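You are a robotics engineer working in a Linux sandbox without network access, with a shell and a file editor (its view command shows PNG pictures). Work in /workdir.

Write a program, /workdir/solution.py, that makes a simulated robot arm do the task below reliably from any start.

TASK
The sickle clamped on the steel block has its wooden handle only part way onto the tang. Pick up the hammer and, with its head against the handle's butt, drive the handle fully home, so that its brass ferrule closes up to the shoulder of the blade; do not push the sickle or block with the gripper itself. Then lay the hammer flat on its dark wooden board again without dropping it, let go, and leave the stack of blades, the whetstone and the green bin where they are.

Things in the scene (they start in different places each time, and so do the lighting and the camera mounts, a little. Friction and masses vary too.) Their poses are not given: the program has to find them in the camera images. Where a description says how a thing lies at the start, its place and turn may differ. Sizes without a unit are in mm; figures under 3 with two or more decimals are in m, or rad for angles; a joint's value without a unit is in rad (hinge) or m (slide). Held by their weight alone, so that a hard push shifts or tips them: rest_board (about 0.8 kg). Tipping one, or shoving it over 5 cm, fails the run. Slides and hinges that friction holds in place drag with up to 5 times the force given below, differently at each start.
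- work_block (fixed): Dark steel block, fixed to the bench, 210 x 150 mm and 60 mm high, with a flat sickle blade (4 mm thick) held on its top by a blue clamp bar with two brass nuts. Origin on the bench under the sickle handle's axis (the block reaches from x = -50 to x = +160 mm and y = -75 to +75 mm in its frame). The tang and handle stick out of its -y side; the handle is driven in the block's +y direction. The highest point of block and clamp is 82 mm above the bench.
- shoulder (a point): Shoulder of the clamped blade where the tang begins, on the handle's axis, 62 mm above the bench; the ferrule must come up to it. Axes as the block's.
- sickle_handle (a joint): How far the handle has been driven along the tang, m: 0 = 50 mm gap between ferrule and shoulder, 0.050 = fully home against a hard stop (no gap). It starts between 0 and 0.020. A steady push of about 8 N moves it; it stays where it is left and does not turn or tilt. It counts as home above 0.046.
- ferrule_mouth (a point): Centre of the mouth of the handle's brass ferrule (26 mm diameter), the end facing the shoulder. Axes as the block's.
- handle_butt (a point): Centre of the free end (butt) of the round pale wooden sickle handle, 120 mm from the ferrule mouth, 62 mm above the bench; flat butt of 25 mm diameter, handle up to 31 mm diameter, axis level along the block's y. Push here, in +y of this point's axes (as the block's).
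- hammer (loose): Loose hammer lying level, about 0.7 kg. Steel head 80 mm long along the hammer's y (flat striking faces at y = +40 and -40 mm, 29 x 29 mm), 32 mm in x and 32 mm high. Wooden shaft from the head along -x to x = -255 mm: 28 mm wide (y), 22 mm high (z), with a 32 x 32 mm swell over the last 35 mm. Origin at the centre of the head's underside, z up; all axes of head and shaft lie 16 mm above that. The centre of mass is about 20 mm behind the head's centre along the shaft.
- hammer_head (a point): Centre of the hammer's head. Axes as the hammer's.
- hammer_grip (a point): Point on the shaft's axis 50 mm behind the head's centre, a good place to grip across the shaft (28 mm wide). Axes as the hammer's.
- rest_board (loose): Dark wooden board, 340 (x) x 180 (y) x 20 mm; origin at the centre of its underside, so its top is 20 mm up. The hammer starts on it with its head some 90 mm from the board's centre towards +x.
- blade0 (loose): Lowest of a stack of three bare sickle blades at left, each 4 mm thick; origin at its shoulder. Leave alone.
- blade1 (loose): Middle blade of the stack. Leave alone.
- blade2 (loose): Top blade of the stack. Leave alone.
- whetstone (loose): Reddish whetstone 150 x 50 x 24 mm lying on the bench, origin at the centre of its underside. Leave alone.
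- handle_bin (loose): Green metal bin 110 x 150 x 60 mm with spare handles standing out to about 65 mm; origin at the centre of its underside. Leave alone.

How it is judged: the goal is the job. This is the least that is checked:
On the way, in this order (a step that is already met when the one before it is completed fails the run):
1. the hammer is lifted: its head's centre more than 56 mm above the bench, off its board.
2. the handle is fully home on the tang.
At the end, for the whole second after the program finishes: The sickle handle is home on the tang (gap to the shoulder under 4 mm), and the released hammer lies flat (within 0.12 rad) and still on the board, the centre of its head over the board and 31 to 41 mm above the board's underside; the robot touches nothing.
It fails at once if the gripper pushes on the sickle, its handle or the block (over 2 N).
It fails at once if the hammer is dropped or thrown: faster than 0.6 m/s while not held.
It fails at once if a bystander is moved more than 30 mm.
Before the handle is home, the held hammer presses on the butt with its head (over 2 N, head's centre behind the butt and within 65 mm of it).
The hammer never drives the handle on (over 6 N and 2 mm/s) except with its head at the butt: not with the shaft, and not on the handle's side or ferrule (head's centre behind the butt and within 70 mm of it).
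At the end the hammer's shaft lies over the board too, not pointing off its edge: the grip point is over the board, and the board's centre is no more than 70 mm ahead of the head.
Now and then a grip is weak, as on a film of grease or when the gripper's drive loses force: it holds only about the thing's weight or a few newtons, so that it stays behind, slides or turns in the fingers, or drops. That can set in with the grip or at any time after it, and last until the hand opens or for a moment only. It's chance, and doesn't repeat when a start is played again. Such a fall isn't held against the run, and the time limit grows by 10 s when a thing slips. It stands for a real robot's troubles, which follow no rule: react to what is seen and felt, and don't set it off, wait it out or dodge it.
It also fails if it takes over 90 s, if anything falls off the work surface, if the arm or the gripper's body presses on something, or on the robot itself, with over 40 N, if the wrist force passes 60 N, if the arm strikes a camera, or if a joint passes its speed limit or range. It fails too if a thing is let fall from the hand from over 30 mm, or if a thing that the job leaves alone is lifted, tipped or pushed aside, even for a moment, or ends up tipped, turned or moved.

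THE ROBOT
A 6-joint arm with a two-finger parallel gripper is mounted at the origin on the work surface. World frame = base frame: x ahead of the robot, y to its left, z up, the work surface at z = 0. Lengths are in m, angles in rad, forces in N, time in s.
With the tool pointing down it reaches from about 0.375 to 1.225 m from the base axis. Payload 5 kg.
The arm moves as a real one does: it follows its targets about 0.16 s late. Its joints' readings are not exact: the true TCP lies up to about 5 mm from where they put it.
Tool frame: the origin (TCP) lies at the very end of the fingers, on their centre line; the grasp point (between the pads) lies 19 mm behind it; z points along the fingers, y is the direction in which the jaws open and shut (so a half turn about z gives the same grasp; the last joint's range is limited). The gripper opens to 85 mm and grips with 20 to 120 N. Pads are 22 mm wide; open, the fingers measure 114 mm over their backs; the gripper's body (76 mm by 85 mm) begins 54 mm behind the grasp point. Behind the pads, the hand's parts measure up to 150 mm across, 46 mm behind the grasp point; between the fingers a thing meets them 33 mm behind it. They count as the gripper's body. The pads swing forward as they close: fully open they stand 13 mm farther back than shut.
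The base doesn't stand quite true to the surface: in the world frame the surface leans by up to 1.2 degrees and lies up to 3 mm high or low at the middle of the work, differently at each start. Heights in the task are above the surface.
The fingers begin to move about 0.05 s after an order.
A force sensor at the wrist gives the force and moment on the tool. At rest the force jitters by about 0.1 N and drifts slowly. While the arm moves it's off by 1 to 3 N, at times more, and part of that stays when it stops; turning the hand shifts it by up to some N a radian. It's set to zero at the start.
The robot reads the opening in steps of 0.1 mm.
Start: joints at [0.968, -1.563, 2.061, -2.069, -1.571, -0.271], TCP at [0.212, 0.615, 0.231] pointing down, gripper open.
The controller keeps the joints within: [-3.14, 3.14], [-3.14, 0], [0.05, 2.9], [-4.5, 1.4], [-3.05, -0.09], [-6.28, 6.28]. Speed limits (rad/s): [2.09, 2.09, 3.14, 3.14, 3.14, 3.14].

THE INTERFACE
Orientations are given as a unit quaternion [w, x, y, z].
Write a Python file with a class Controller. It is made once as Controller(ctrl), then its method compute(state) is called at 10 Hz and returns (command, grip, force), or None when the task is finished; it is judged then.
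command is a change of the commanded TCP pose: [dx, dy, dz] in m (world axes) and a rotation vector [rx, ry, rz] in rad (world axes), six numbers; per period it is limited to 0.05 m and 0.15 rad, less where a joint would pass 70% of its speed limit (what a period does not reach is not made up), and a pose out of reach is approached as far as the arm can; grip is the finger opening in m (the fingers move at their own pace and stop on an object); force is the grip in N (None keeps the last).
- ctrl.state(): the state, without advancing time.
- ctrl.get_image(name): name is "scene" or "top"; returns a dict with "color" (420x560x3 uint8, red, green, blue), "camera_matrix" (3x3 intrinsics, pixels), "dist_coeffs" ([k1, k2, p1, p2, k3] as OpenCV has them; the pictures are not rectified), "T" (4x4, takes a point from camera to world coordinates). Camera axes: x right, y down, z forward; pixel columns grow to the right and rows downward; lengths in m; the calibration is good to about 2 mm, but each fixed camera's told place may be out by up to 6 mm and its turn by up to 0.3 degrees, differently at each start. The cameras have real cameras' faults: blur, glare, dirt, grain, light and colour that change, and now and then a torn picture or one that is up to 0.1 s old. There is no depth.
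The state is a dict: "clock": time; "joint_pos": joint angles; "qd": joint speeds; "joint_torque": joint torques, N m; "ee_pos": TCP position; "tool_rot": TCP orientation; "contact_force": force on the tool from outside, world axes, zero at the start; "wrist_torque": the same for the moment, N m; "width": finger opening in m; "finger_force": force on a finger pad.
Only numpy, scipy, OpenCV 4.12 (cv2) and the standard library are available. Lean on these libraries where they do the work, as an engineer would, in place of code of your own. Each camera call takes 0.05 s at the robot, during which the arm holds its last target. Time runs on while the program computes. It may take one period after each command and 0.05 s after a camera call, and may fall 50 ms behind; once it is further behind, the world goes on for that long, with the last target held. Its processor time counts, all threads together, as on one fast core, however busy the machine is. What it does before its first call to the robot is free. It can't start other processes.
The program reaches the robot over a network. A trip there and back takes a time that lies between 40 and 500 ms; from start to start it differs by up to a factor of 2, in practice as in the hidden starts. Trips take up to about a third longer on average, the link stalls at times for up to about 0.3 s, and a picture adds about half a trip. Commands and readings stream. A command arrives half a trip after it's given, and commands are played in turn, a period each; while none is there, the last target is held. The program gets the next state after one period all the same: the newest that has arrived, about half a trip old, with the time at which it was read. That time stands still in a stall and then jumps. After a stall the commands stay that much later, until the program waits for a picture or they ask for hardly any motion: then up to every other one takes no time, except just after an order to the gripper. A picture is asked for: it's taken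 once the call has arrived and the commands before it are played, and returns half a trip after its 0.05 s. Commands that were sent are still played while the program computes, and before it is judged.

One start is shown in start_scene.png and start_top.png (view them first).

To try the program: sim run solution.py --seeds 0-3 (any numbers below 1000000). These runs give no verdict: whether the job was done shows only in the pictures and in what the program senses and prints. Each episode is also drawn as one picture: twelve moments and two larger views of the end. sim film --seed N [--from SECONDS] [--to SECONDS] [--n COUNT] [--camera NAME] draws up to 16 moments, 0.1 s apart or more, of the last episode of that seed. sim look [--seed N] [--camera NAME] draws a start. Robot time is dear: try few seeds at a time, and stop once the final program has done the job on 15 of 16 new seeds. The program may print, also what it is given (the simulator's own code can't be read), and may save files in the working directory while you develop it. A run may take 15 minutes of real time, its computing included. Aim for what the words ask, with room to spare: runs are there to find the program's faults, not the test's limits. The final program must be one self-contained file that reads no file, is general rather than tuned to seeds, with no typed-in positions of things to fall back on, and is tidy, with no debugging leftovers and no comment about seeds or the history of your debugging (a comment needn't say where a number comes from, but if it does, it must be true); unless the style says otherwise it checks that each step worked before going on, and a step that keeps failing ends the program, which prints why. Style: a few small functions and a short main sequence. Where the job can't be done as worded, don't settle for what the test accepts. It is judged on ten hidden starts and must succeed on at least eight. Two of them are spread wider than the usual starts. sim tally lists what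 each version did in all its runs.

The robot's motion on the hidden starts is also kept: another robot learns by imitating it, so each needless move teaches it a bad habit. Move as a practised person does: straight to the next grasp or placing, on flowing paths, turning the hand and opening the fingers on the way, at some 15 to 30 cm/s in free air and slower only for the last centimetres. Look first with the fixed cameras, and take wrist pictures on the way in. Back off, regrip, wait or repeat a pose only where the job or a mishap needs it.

View /workdir/start_scene.png

View /workdir/start_top.png

```bash
cd /workdir; ls -la; sim --help; sim run --help; sim look --help; sim film --help; python3 -V; nproc
```

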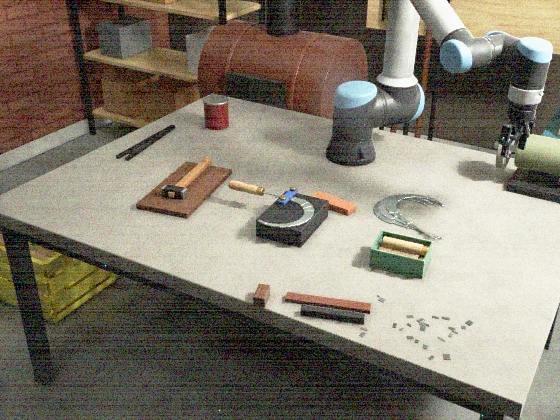

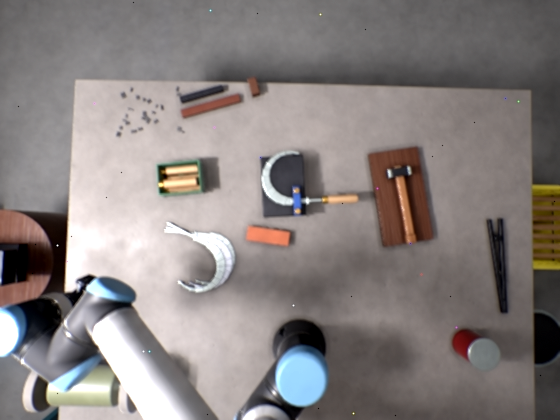

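```text
total 776
drwxr-xr-x  3 agent agent   4096 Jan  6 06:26 .
drwxr-xr-x 23 root  root    4096 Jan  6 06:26 ..
drwxr-xr-x  2 agent agent   4096 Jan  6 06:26 pics
-rw-r--r--  1 agent agent 535264 Jan  1  1970 start_scene.png
-rw-r--r--  1 agent agent 244273 Jan  1  1970 start_top.png
usage: sim [-h] {run,look,film,tally} ...

positional arguments:
  {run,look,film,tally}

options:
  -h, --help            show this help message and exit
usage: sim run [-h] [--seeds SEEDS] [--film] program

positional arguments:
  program

options:
  -h, --help     show this help message and exit
  --seeds SEEDS
  --film
usage: sim look [-h] [--seed SEED] [--camera CAMERA]

options:
  -h, --help       show this help message and exit
  --seed SEED
  --camera CAMERA
usage: sim film [-h] [--seed SEED] [--from START] [--to STOP] [--n N]
                [--camera CAMERA]

options:
  -h, --help       show this help message and exit
  --seed SEED
  --from START
  --to STOP
  --n N
  --camera CAMERA
Python 3.13.15
4
```

```bash
cd /workdir; ls pics; for s in 1 2 3; do sim look --seed $s; done; sim look --seed 1 --camera top; ls -la pics; python3 -c "import cv2,scipy,numpy;print(cv2.__version__,scipy.__version__,numpy.__version__)"; python3 -c "import matplotlib"
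```

```text
picture: /workdir/pics/look_1.png
picture: /workdir/pics/look_2.png
picture: /workdir/pics/look_3.png
picture: /workdir/pics/look_4.png
total 1056
drwxr-xr-x 2 agent agent   4096 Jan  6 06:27 .
drwxr-xr-x 3 agent agent   4096 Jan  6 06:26 ..
-rw-r--r-- 1 agent agent 275169 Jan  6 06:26 look_1.png
-rw-r--r-- 1 agent agent 269362 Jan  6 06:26 look_2.png
-rw-r--r-- 1 agent agent 268919 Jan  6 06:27 look_3.png
-rw-r--r-- 1 agent agent 253683 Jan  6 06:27 look_4.png
4.12.0 1.16.1 2.3.5
Traceback (most recent call last):
  File "<string>", line 1, in <module>
    import matplotlib
ModuleNotFoundError: No module named 'matplotlib'
```

View /workdir/pics/look_1.png

View /workdir/pics/look_2.png

View /workdir/pics/look_4.png

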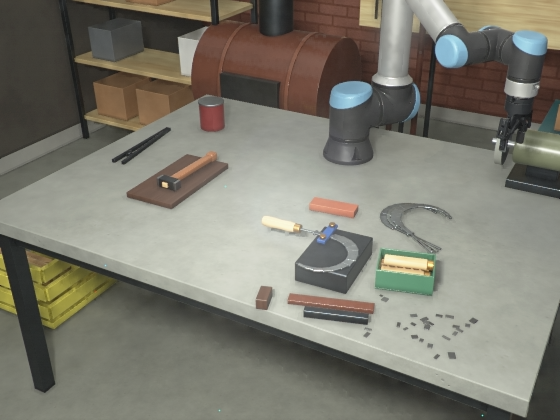

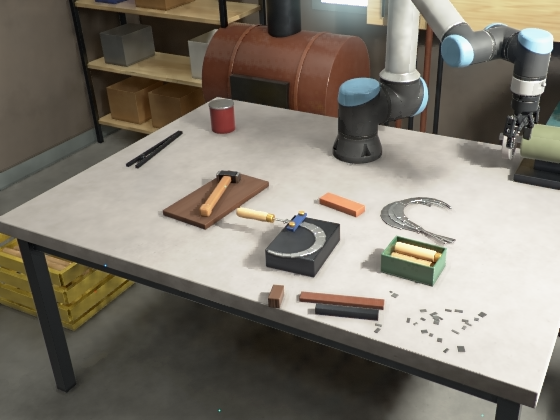

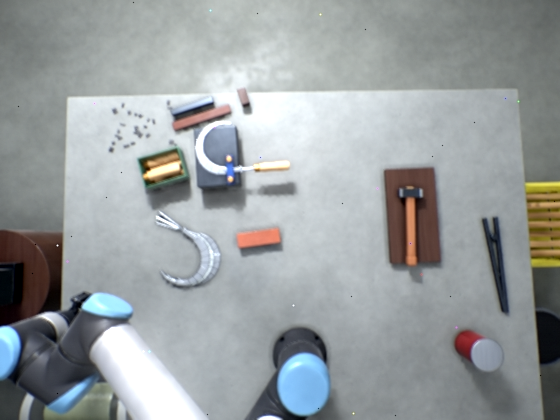

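```bash
cd /workdir; mkdir -p data dev; cat > dev/capture.py <<'E'
import pickle, os, time, numpy as np
class Controller:
    def __init__(s, ctrl):
        s.c=ctrl
    def compute(s, st):
        out={'st':st,'top':[],'scene':[],'t':[]}
        for i in range(3):
            for n in('top','scene'):
                out[n].append(s.c.get_image(n)); out['t'].append(s.c.state()['clock'])
        k=len(os.listdir('/workdir/data'))
        pickle.dump(out,open(f'/workdir/data/c{k:02d}.pkl','wb'))
        print(k,np.round(out['t'],2))
        if k==0:
            print(st)
            for n in('top','scene'): print({a:b for a,b in out[n][0].items() if a!='color'})
        return None
E
sim run dev/capture.py --seeds 0-1; ls data pics
```

```bash
cd /workdir; for s in $(seq 100 123); do sim look --seed $s --camera top; done | awk '{print $2}' > dev/looks.txt; python3 -c "
import cv2,numpy as np
f=open('dev/looks.txt').read().split()
im=[cv2.imread(x)[60:340,100:520] for x in f]
cv2.imwrite('dev/m.png',np.vstack([np.hstack(im[i:i+4]) for i in range(0,24,4)]))"
```

```text
seed 0: ran (3.43 s)
  peaks (forces smoothed over 0.04 s; joint_speed as a share of its limit): {'wrist_N': 0.03, 'joint_speed': 0.0}
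  printed:
    1 [0.26 0.61 0.97 1.32 1.68 2.03]
seed 1: ran (3.7 s)
  peaks (forces smoothed over 0.04 s; joint_speed as a share of its limit): {'wrist_N': 0.03, 'joint_speed': 0.0}
  printed:
    0 [0.28 0.69 1.09 1.49 1.88 2.28]
    {'clock': 0.0, 'joint_pos': array([ 0.96800028, -1.56329898,  2.06120017, -2.06880135, -1.57079962,
           -0.27099883]), 'qd': array([-0.00011536,  0.00022668, -0.00110824, -0.00020604,  0.00155024,
            0.0010399 ]), 'joint_torque': array([-9.08550062e-01, -4.09461887e+01, -4.16816222e+01, -4.13194887e+00,
           -2.69541573e-02,  3.37117932e-03]), 'ee_pos': array([0.2117466 , 0.6145645 , 0.23134556]), 'tool_rot': array([-1.61807339e-05,  8.14169129e-01,  5.80627787e-01,  4.93576182e-05]), 'contact_force': array([0., 0., 0.]), 'wrist_torque': array([0.01165978, 0.00777274, 0.00439353]), 'finger_force': 0.0, 'width': 0.085376}
    {'camera_matrix': array([[341.29375,   0.     , 281.18875],
           [  0.     , 340.9525 , 210.34875],
           [  0.     ,   0.     ,   1.     ]]), 'dist_coeffs': array([-5.334e-02,  6.130e-02,  9.000e-05,  2.300e-04, -2.032e-02]), 'T': array([[-2.01742605e-02, -9.98122629e-01,  5.78292050e-02,
             4.34525896e-01],
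           [-9.99796209e-01,  2.01829504e-02, -4.33858216e-04,
             6.30234576e-02],
           [-7.34120271e-04, -5.78261727e-02, -9.98326397e-01,
             1.22698972e+00],
           [ 0.00000000e+00,  0.00000000e+00,  0.00000000e+00,
             1.00000000e+00]])}
    {'camera_matrix': array([[665.525,   0.   , 304.35 ],
           [  0.   , 665.525, 200.225],
           [  0.   ,   0.   ,   1.   ]]), 'dist_coeffs': array([0.0874, 0.    , 0.    , 0.    , 0.    ]), 'T': array([[-0.46308533,  0.41013774, -0.78570924,  2.12445429],
           [ 0.88619294,  0.22889497, -0.40282647,  0.90896684],
           [ 0.01463055, -0.88283301, -0.46945907,  1.02378601],
           [ 0.        ,  0.        ,  0.        ,  1.        ]])}
2 run
data:
c00.pkl
c01.pkl

pics:
look_1.png
look_2.png
look_3.png
look_4.png
```

View /workdir/dev/m.png

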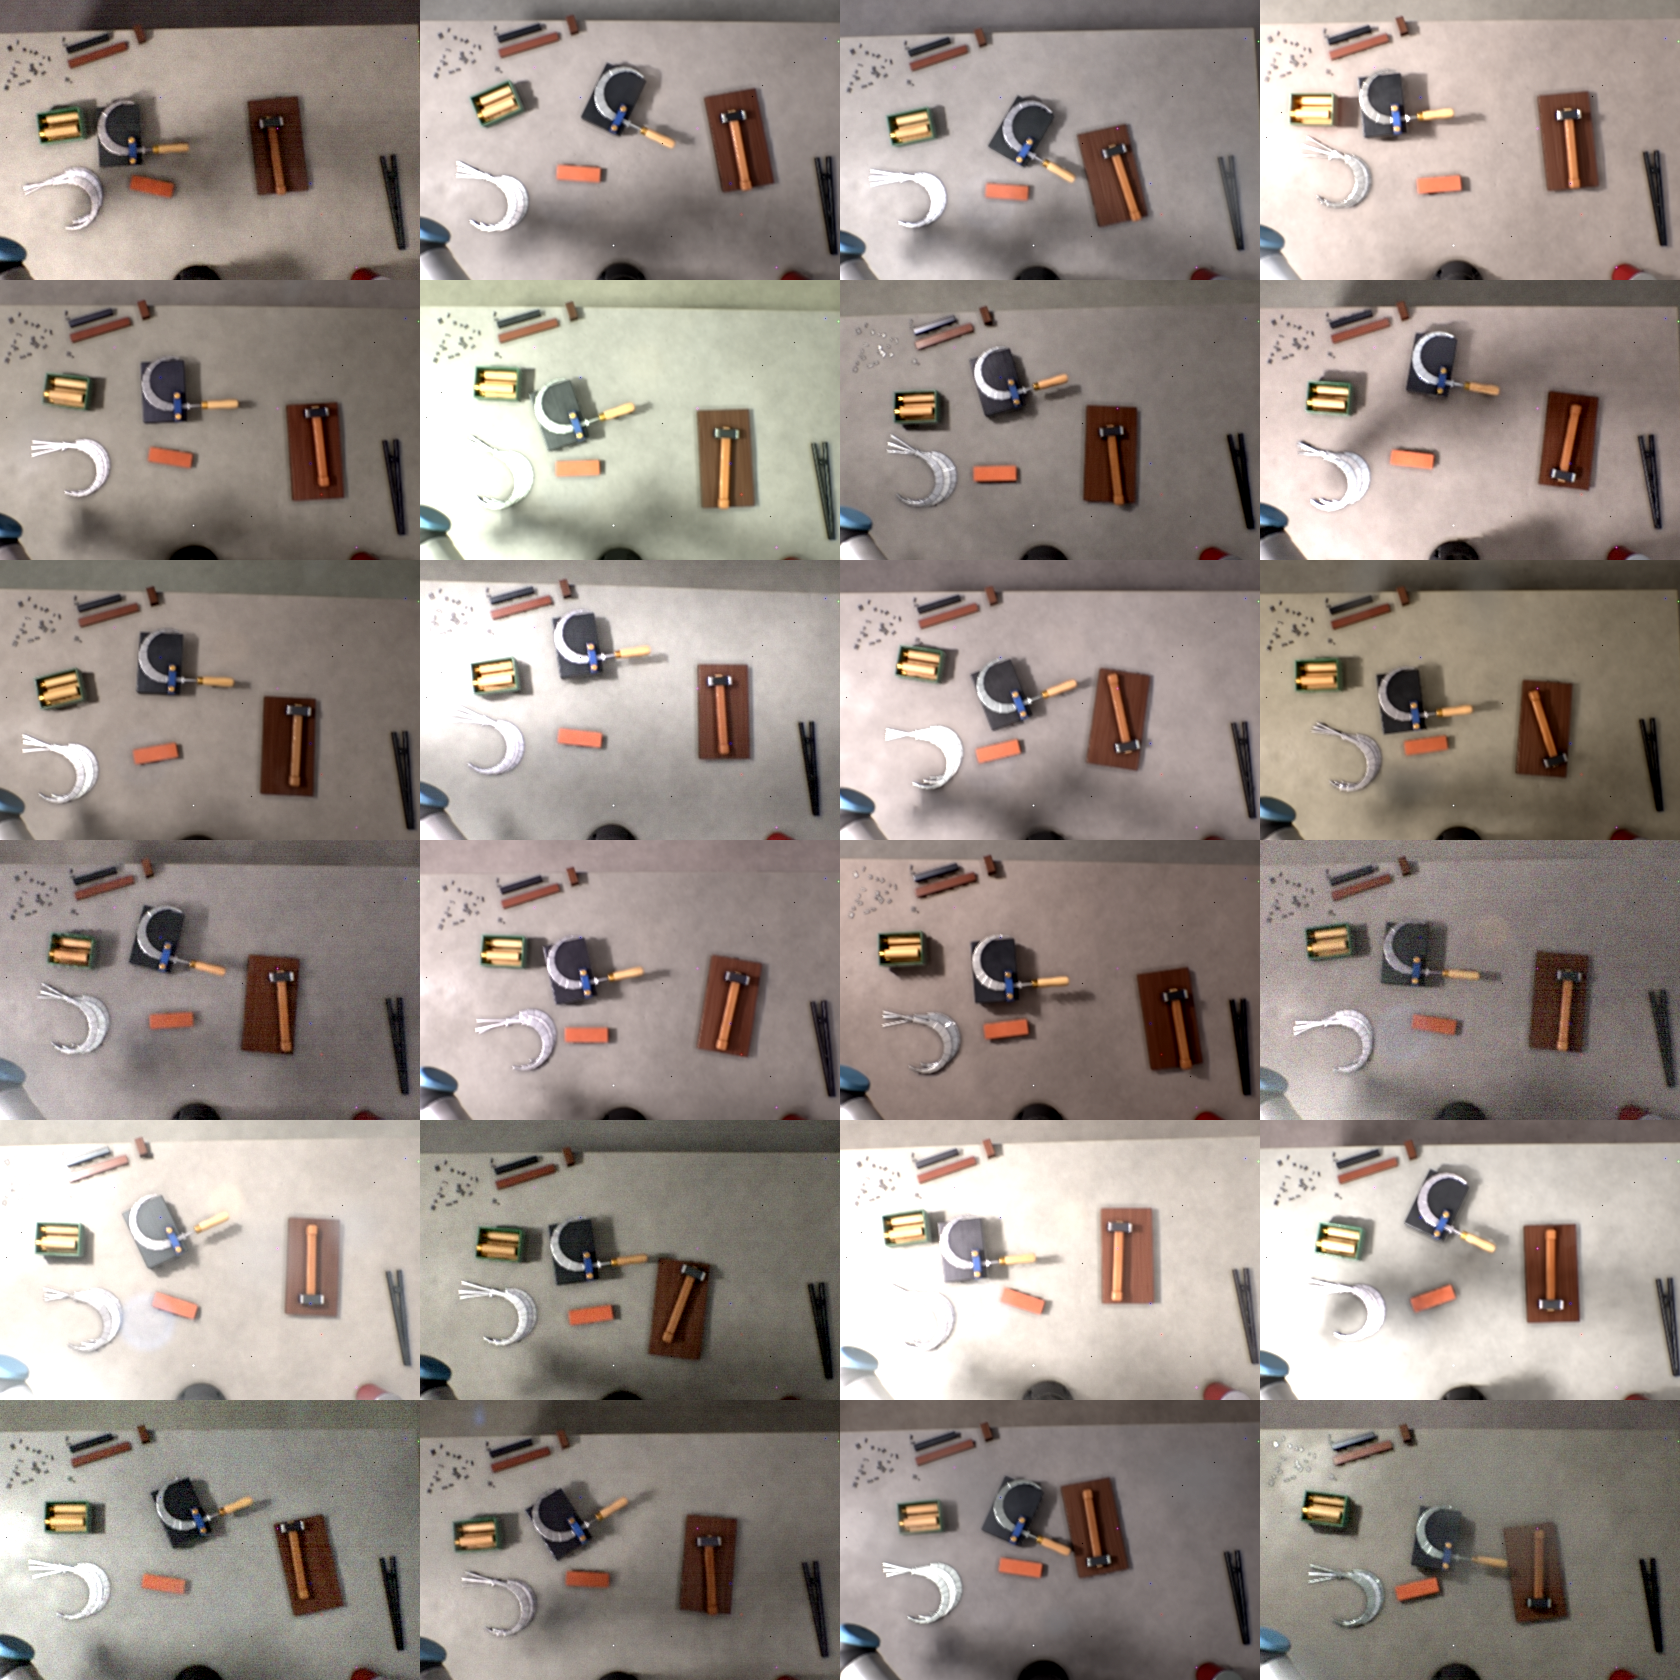

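```bash
cd /workdir; rm data/*; cat > dev/capture.py <<'E'
import pickle, time, numpy as np
class Controller:
    def __init__(s, ctrl):
        s.c=ctrl
    def compute(s, st):
        out={'st':st,'top':[],'scene':[]}
        for n in('top','scene','top'):
            out[n].append(s.c.get_image(n))
        k='%08d'%int(abs(out['top'][0]['T'][0,1]*1e12+out['top'][0]['T'][0,3]*1e8)%1e8)
        pickle.dump(out,open(f'/workdir/data/{k}.pkl','wb'))
        print('KEY',k,round(s.c.state()['clock'],2))
        return None
E
sim run dev/capture.py --seeds 100-123 > dev/cap.log; python3 - <<'E'
import re,os
t=open('dev/cap.log').read()
for s,k,c in re.findall(r'seed (\d+):.*?KEY (\d+) ([\d.]+)',t,re.S):
    os.rename(f'data/{k}.pkl',f'data/s{s}.pkl'); print(s,c,end='; ')
import pickle,cv2,numpy as np
rows=[]
for s in (102,116,117,122):
    d=pickle.load(open(f'data/s{s}.pkl','rb'))
    a=cv2.resize(d['top'][0]['color'][120:290,210:460],None,fx=3.4,fy=3.4,interpolation=cv2.INTER_CUBIC)
    b=cv2.resize(d['scene'][0]['color'][120:290,120:370],None,fx=3.4,fy=3.4,interpolation=cv2.INTER_CUBIC)
    rows.append(np.hstack([a,b]))
cv2.imwrite('dev/m.png',np.vstack(rows)[...,::-1])
E
```

View /workdir/dev/m.png

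```text
100 1.11; 101 1.07; 102 0.93; 103 1.26; 104 1.23; 105 1.34; 106 1.28; 107 1.34; 108 1.18; 109 0.96; 110 1.39; 111 0.91; 112 0.94; 113 0.93; 114 0.98; 115 0.87; 116 1.06; 117 1.02; 118 1.38; 119 1.02; 120 1.0; 121 0.81; 122 1.39; 123 0.99;
```

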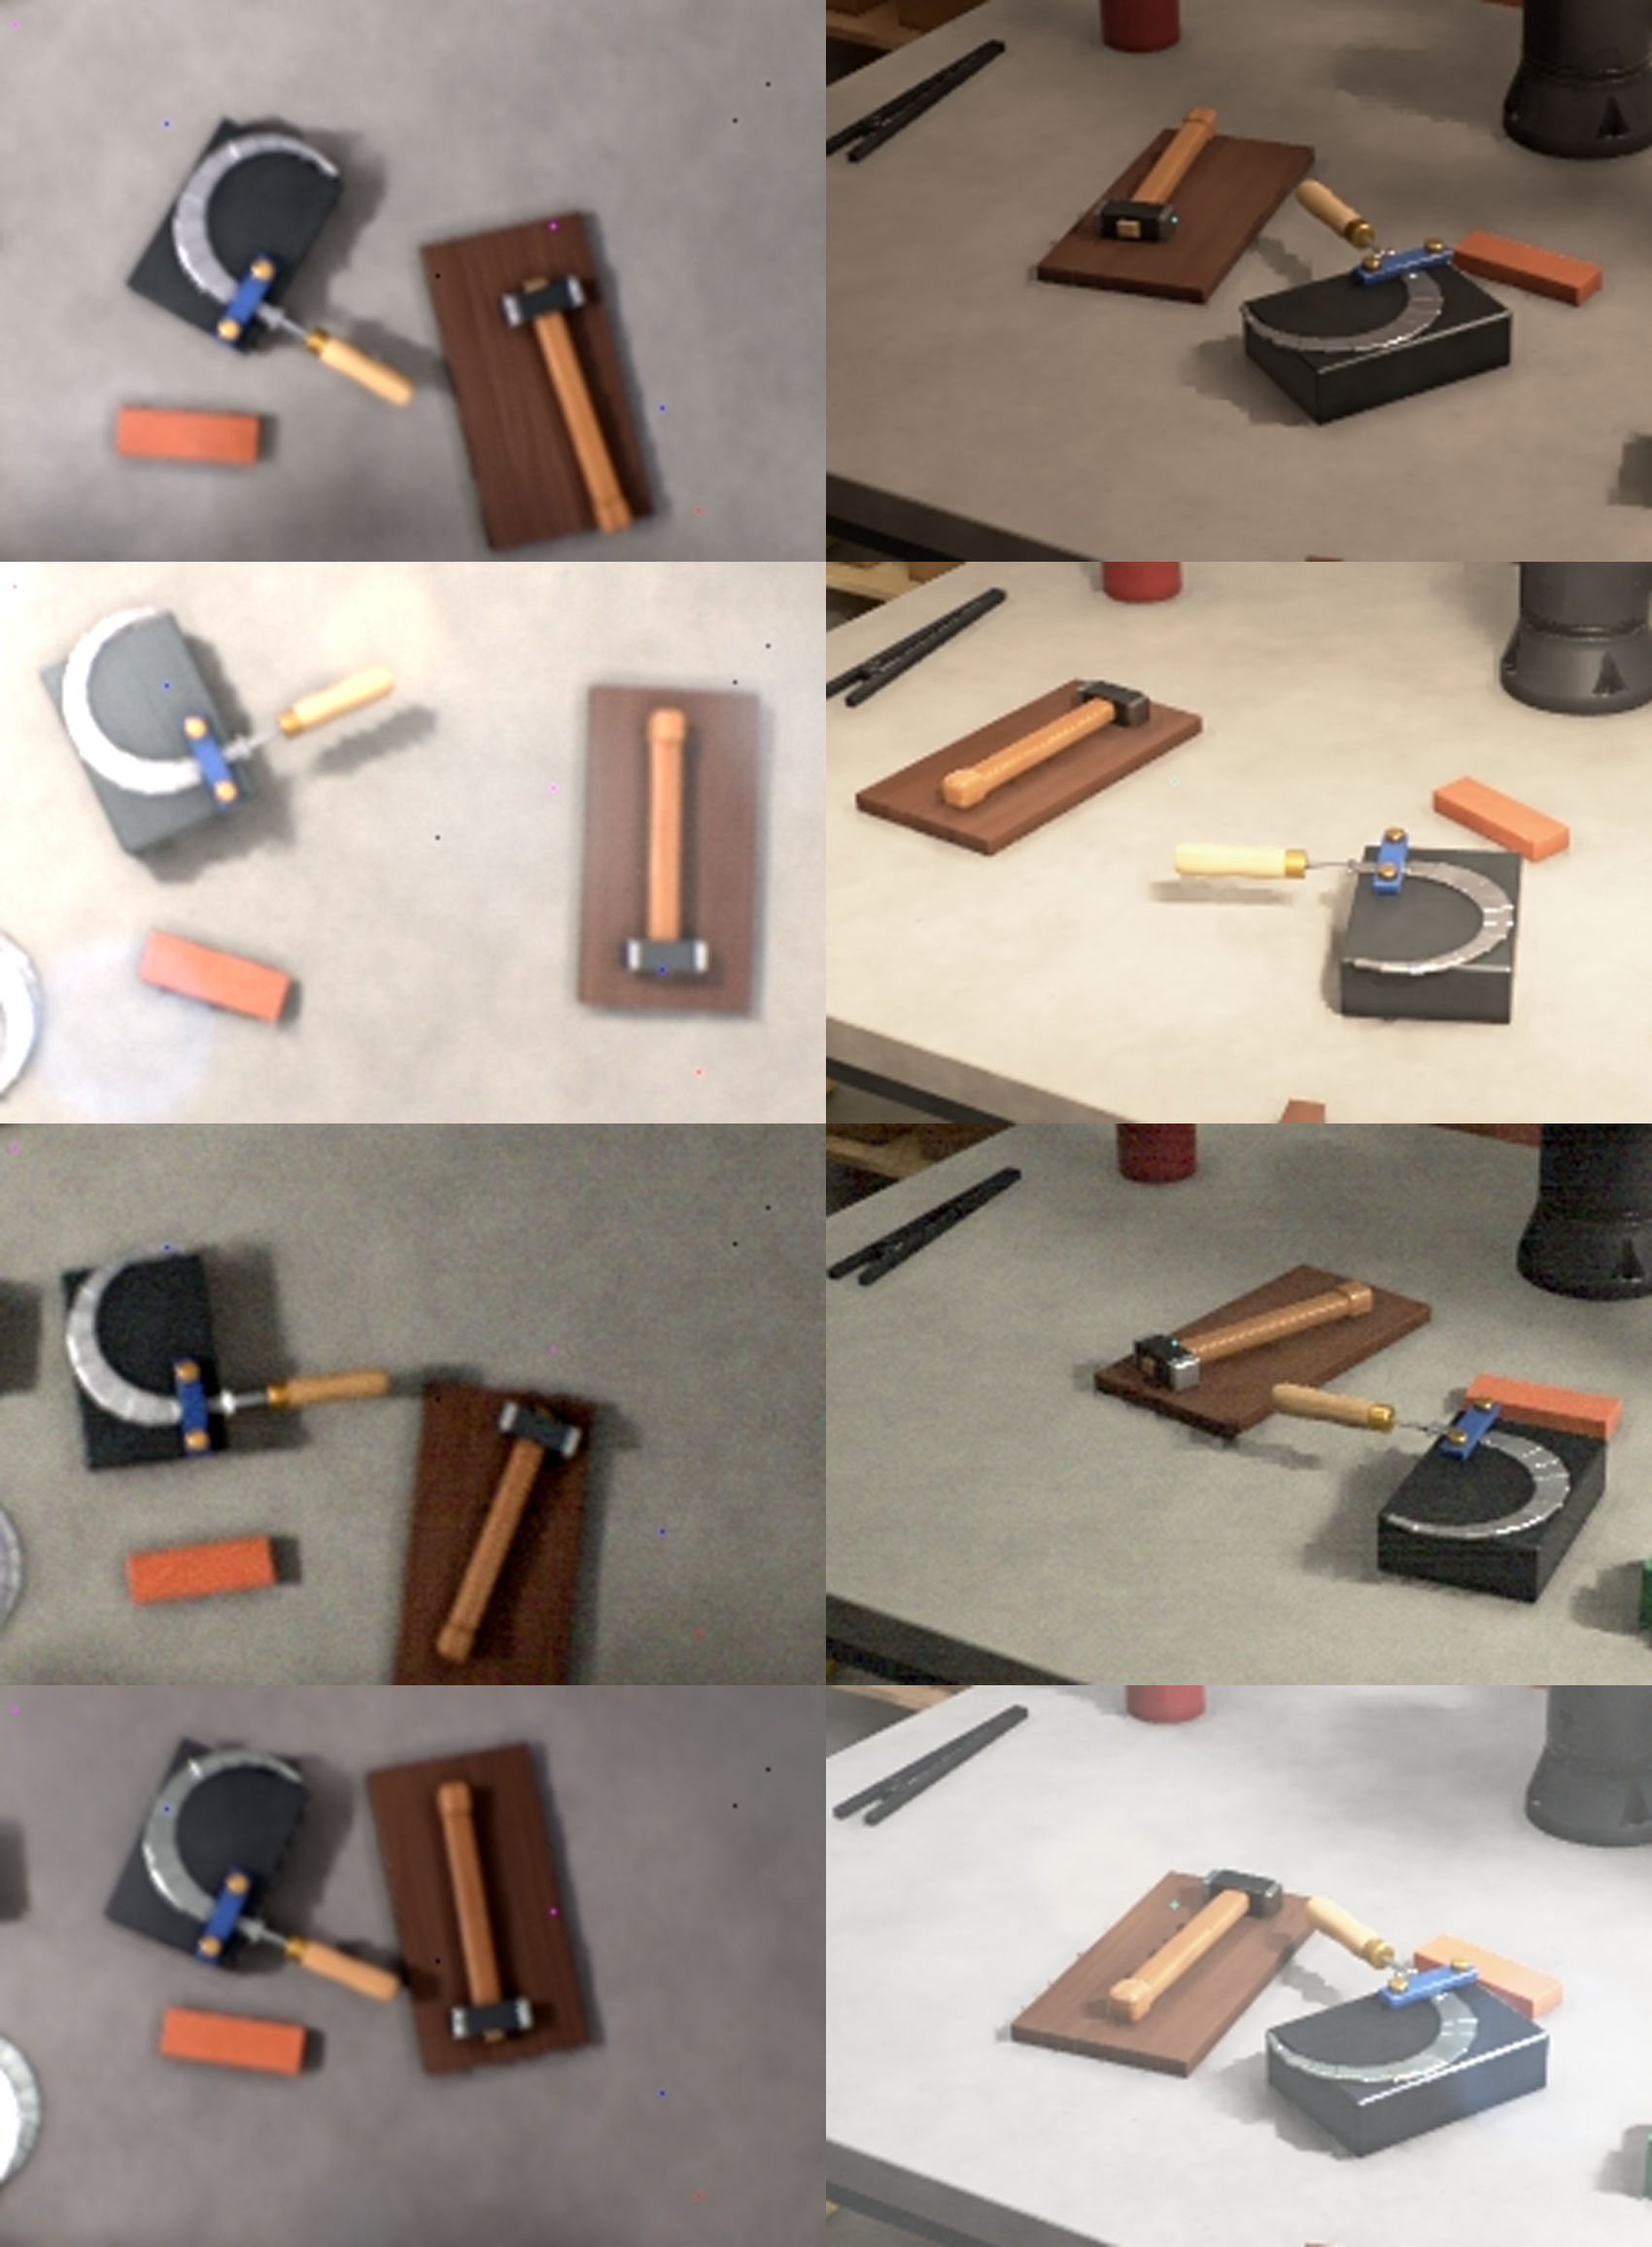

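```bash
cd /workdir; cat > dev/ortho.py <<'E'
import pickle,cv2,numpy as np
def project(im,P):
    Ti=np.linalg.inv(im['T'])
    return cv2.projectPoints(P.reshape(-1,1,3).astype(float),cv2.Rodrigues(Ti[:3,:3])[0],Ti[:3,3],im['camera_matrix'],im['dist_coeffs'])[0].reshape(P.shape[:-1]+(2,))
def ortho(im,pose,z,xr,yr,res=0.0005):
    X,Y=np.meshgrid(np.arange(*xr,res),np.arange(*yr,res)[::-1])
    c,s=np.cos(pose[2]),np.sin(pose[2])
    uv=project(im,np.dstack([pose[0]+c*X-s*Y,pose[1]+s*X+c*Y,X*0+z])).astype('f')
    o=cv2.remap(im['color'],uv,None,cv2.INTER_CUBIC)
    return o
def grid(o,xr,yr,res=0.0005,step=0.02):
    o=o.copy();g=o.copy()
    for x in np.arange(np.ceil(xr[0]/step)*step,xr[1],step):
        u=int(round((x-xr[0])/res));cv2.line(g,(u,0),(u,9999),(0,255,0),1);cv2.putText(o,'%d'%round(x*1e3),(u,12),0,.35,(0,0,255))
    for y in np.arange(np.ceil(yr[0]/step)*step,yr[1],step):
        v=int(round((yr[1]-y)/res))-1;cv2.line(g,(0,v),(9999,v),(0,255,0),1);cv2.putText(o,'%d'%round(y*1e3),(0,v),0,.35,(0,0,255))
    return cv2.addWeighted(o,.75,g,.25,0)
if __name__=='__main__':
    d=pickle.load(open('data/s104.pkl','rb'))
    xr,yr=(0.5,0.95),(-0.2,0.3)
    cv2.imwrite('dev/m.png',np.hstack([grid(ortho(d[n][0],(0,0,0),.062,xr,yr),xr,yr) for n in('top','scene')])[...,::-1])
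E
python3 dev/ortho.py
```

View /workdir/dev/m.png

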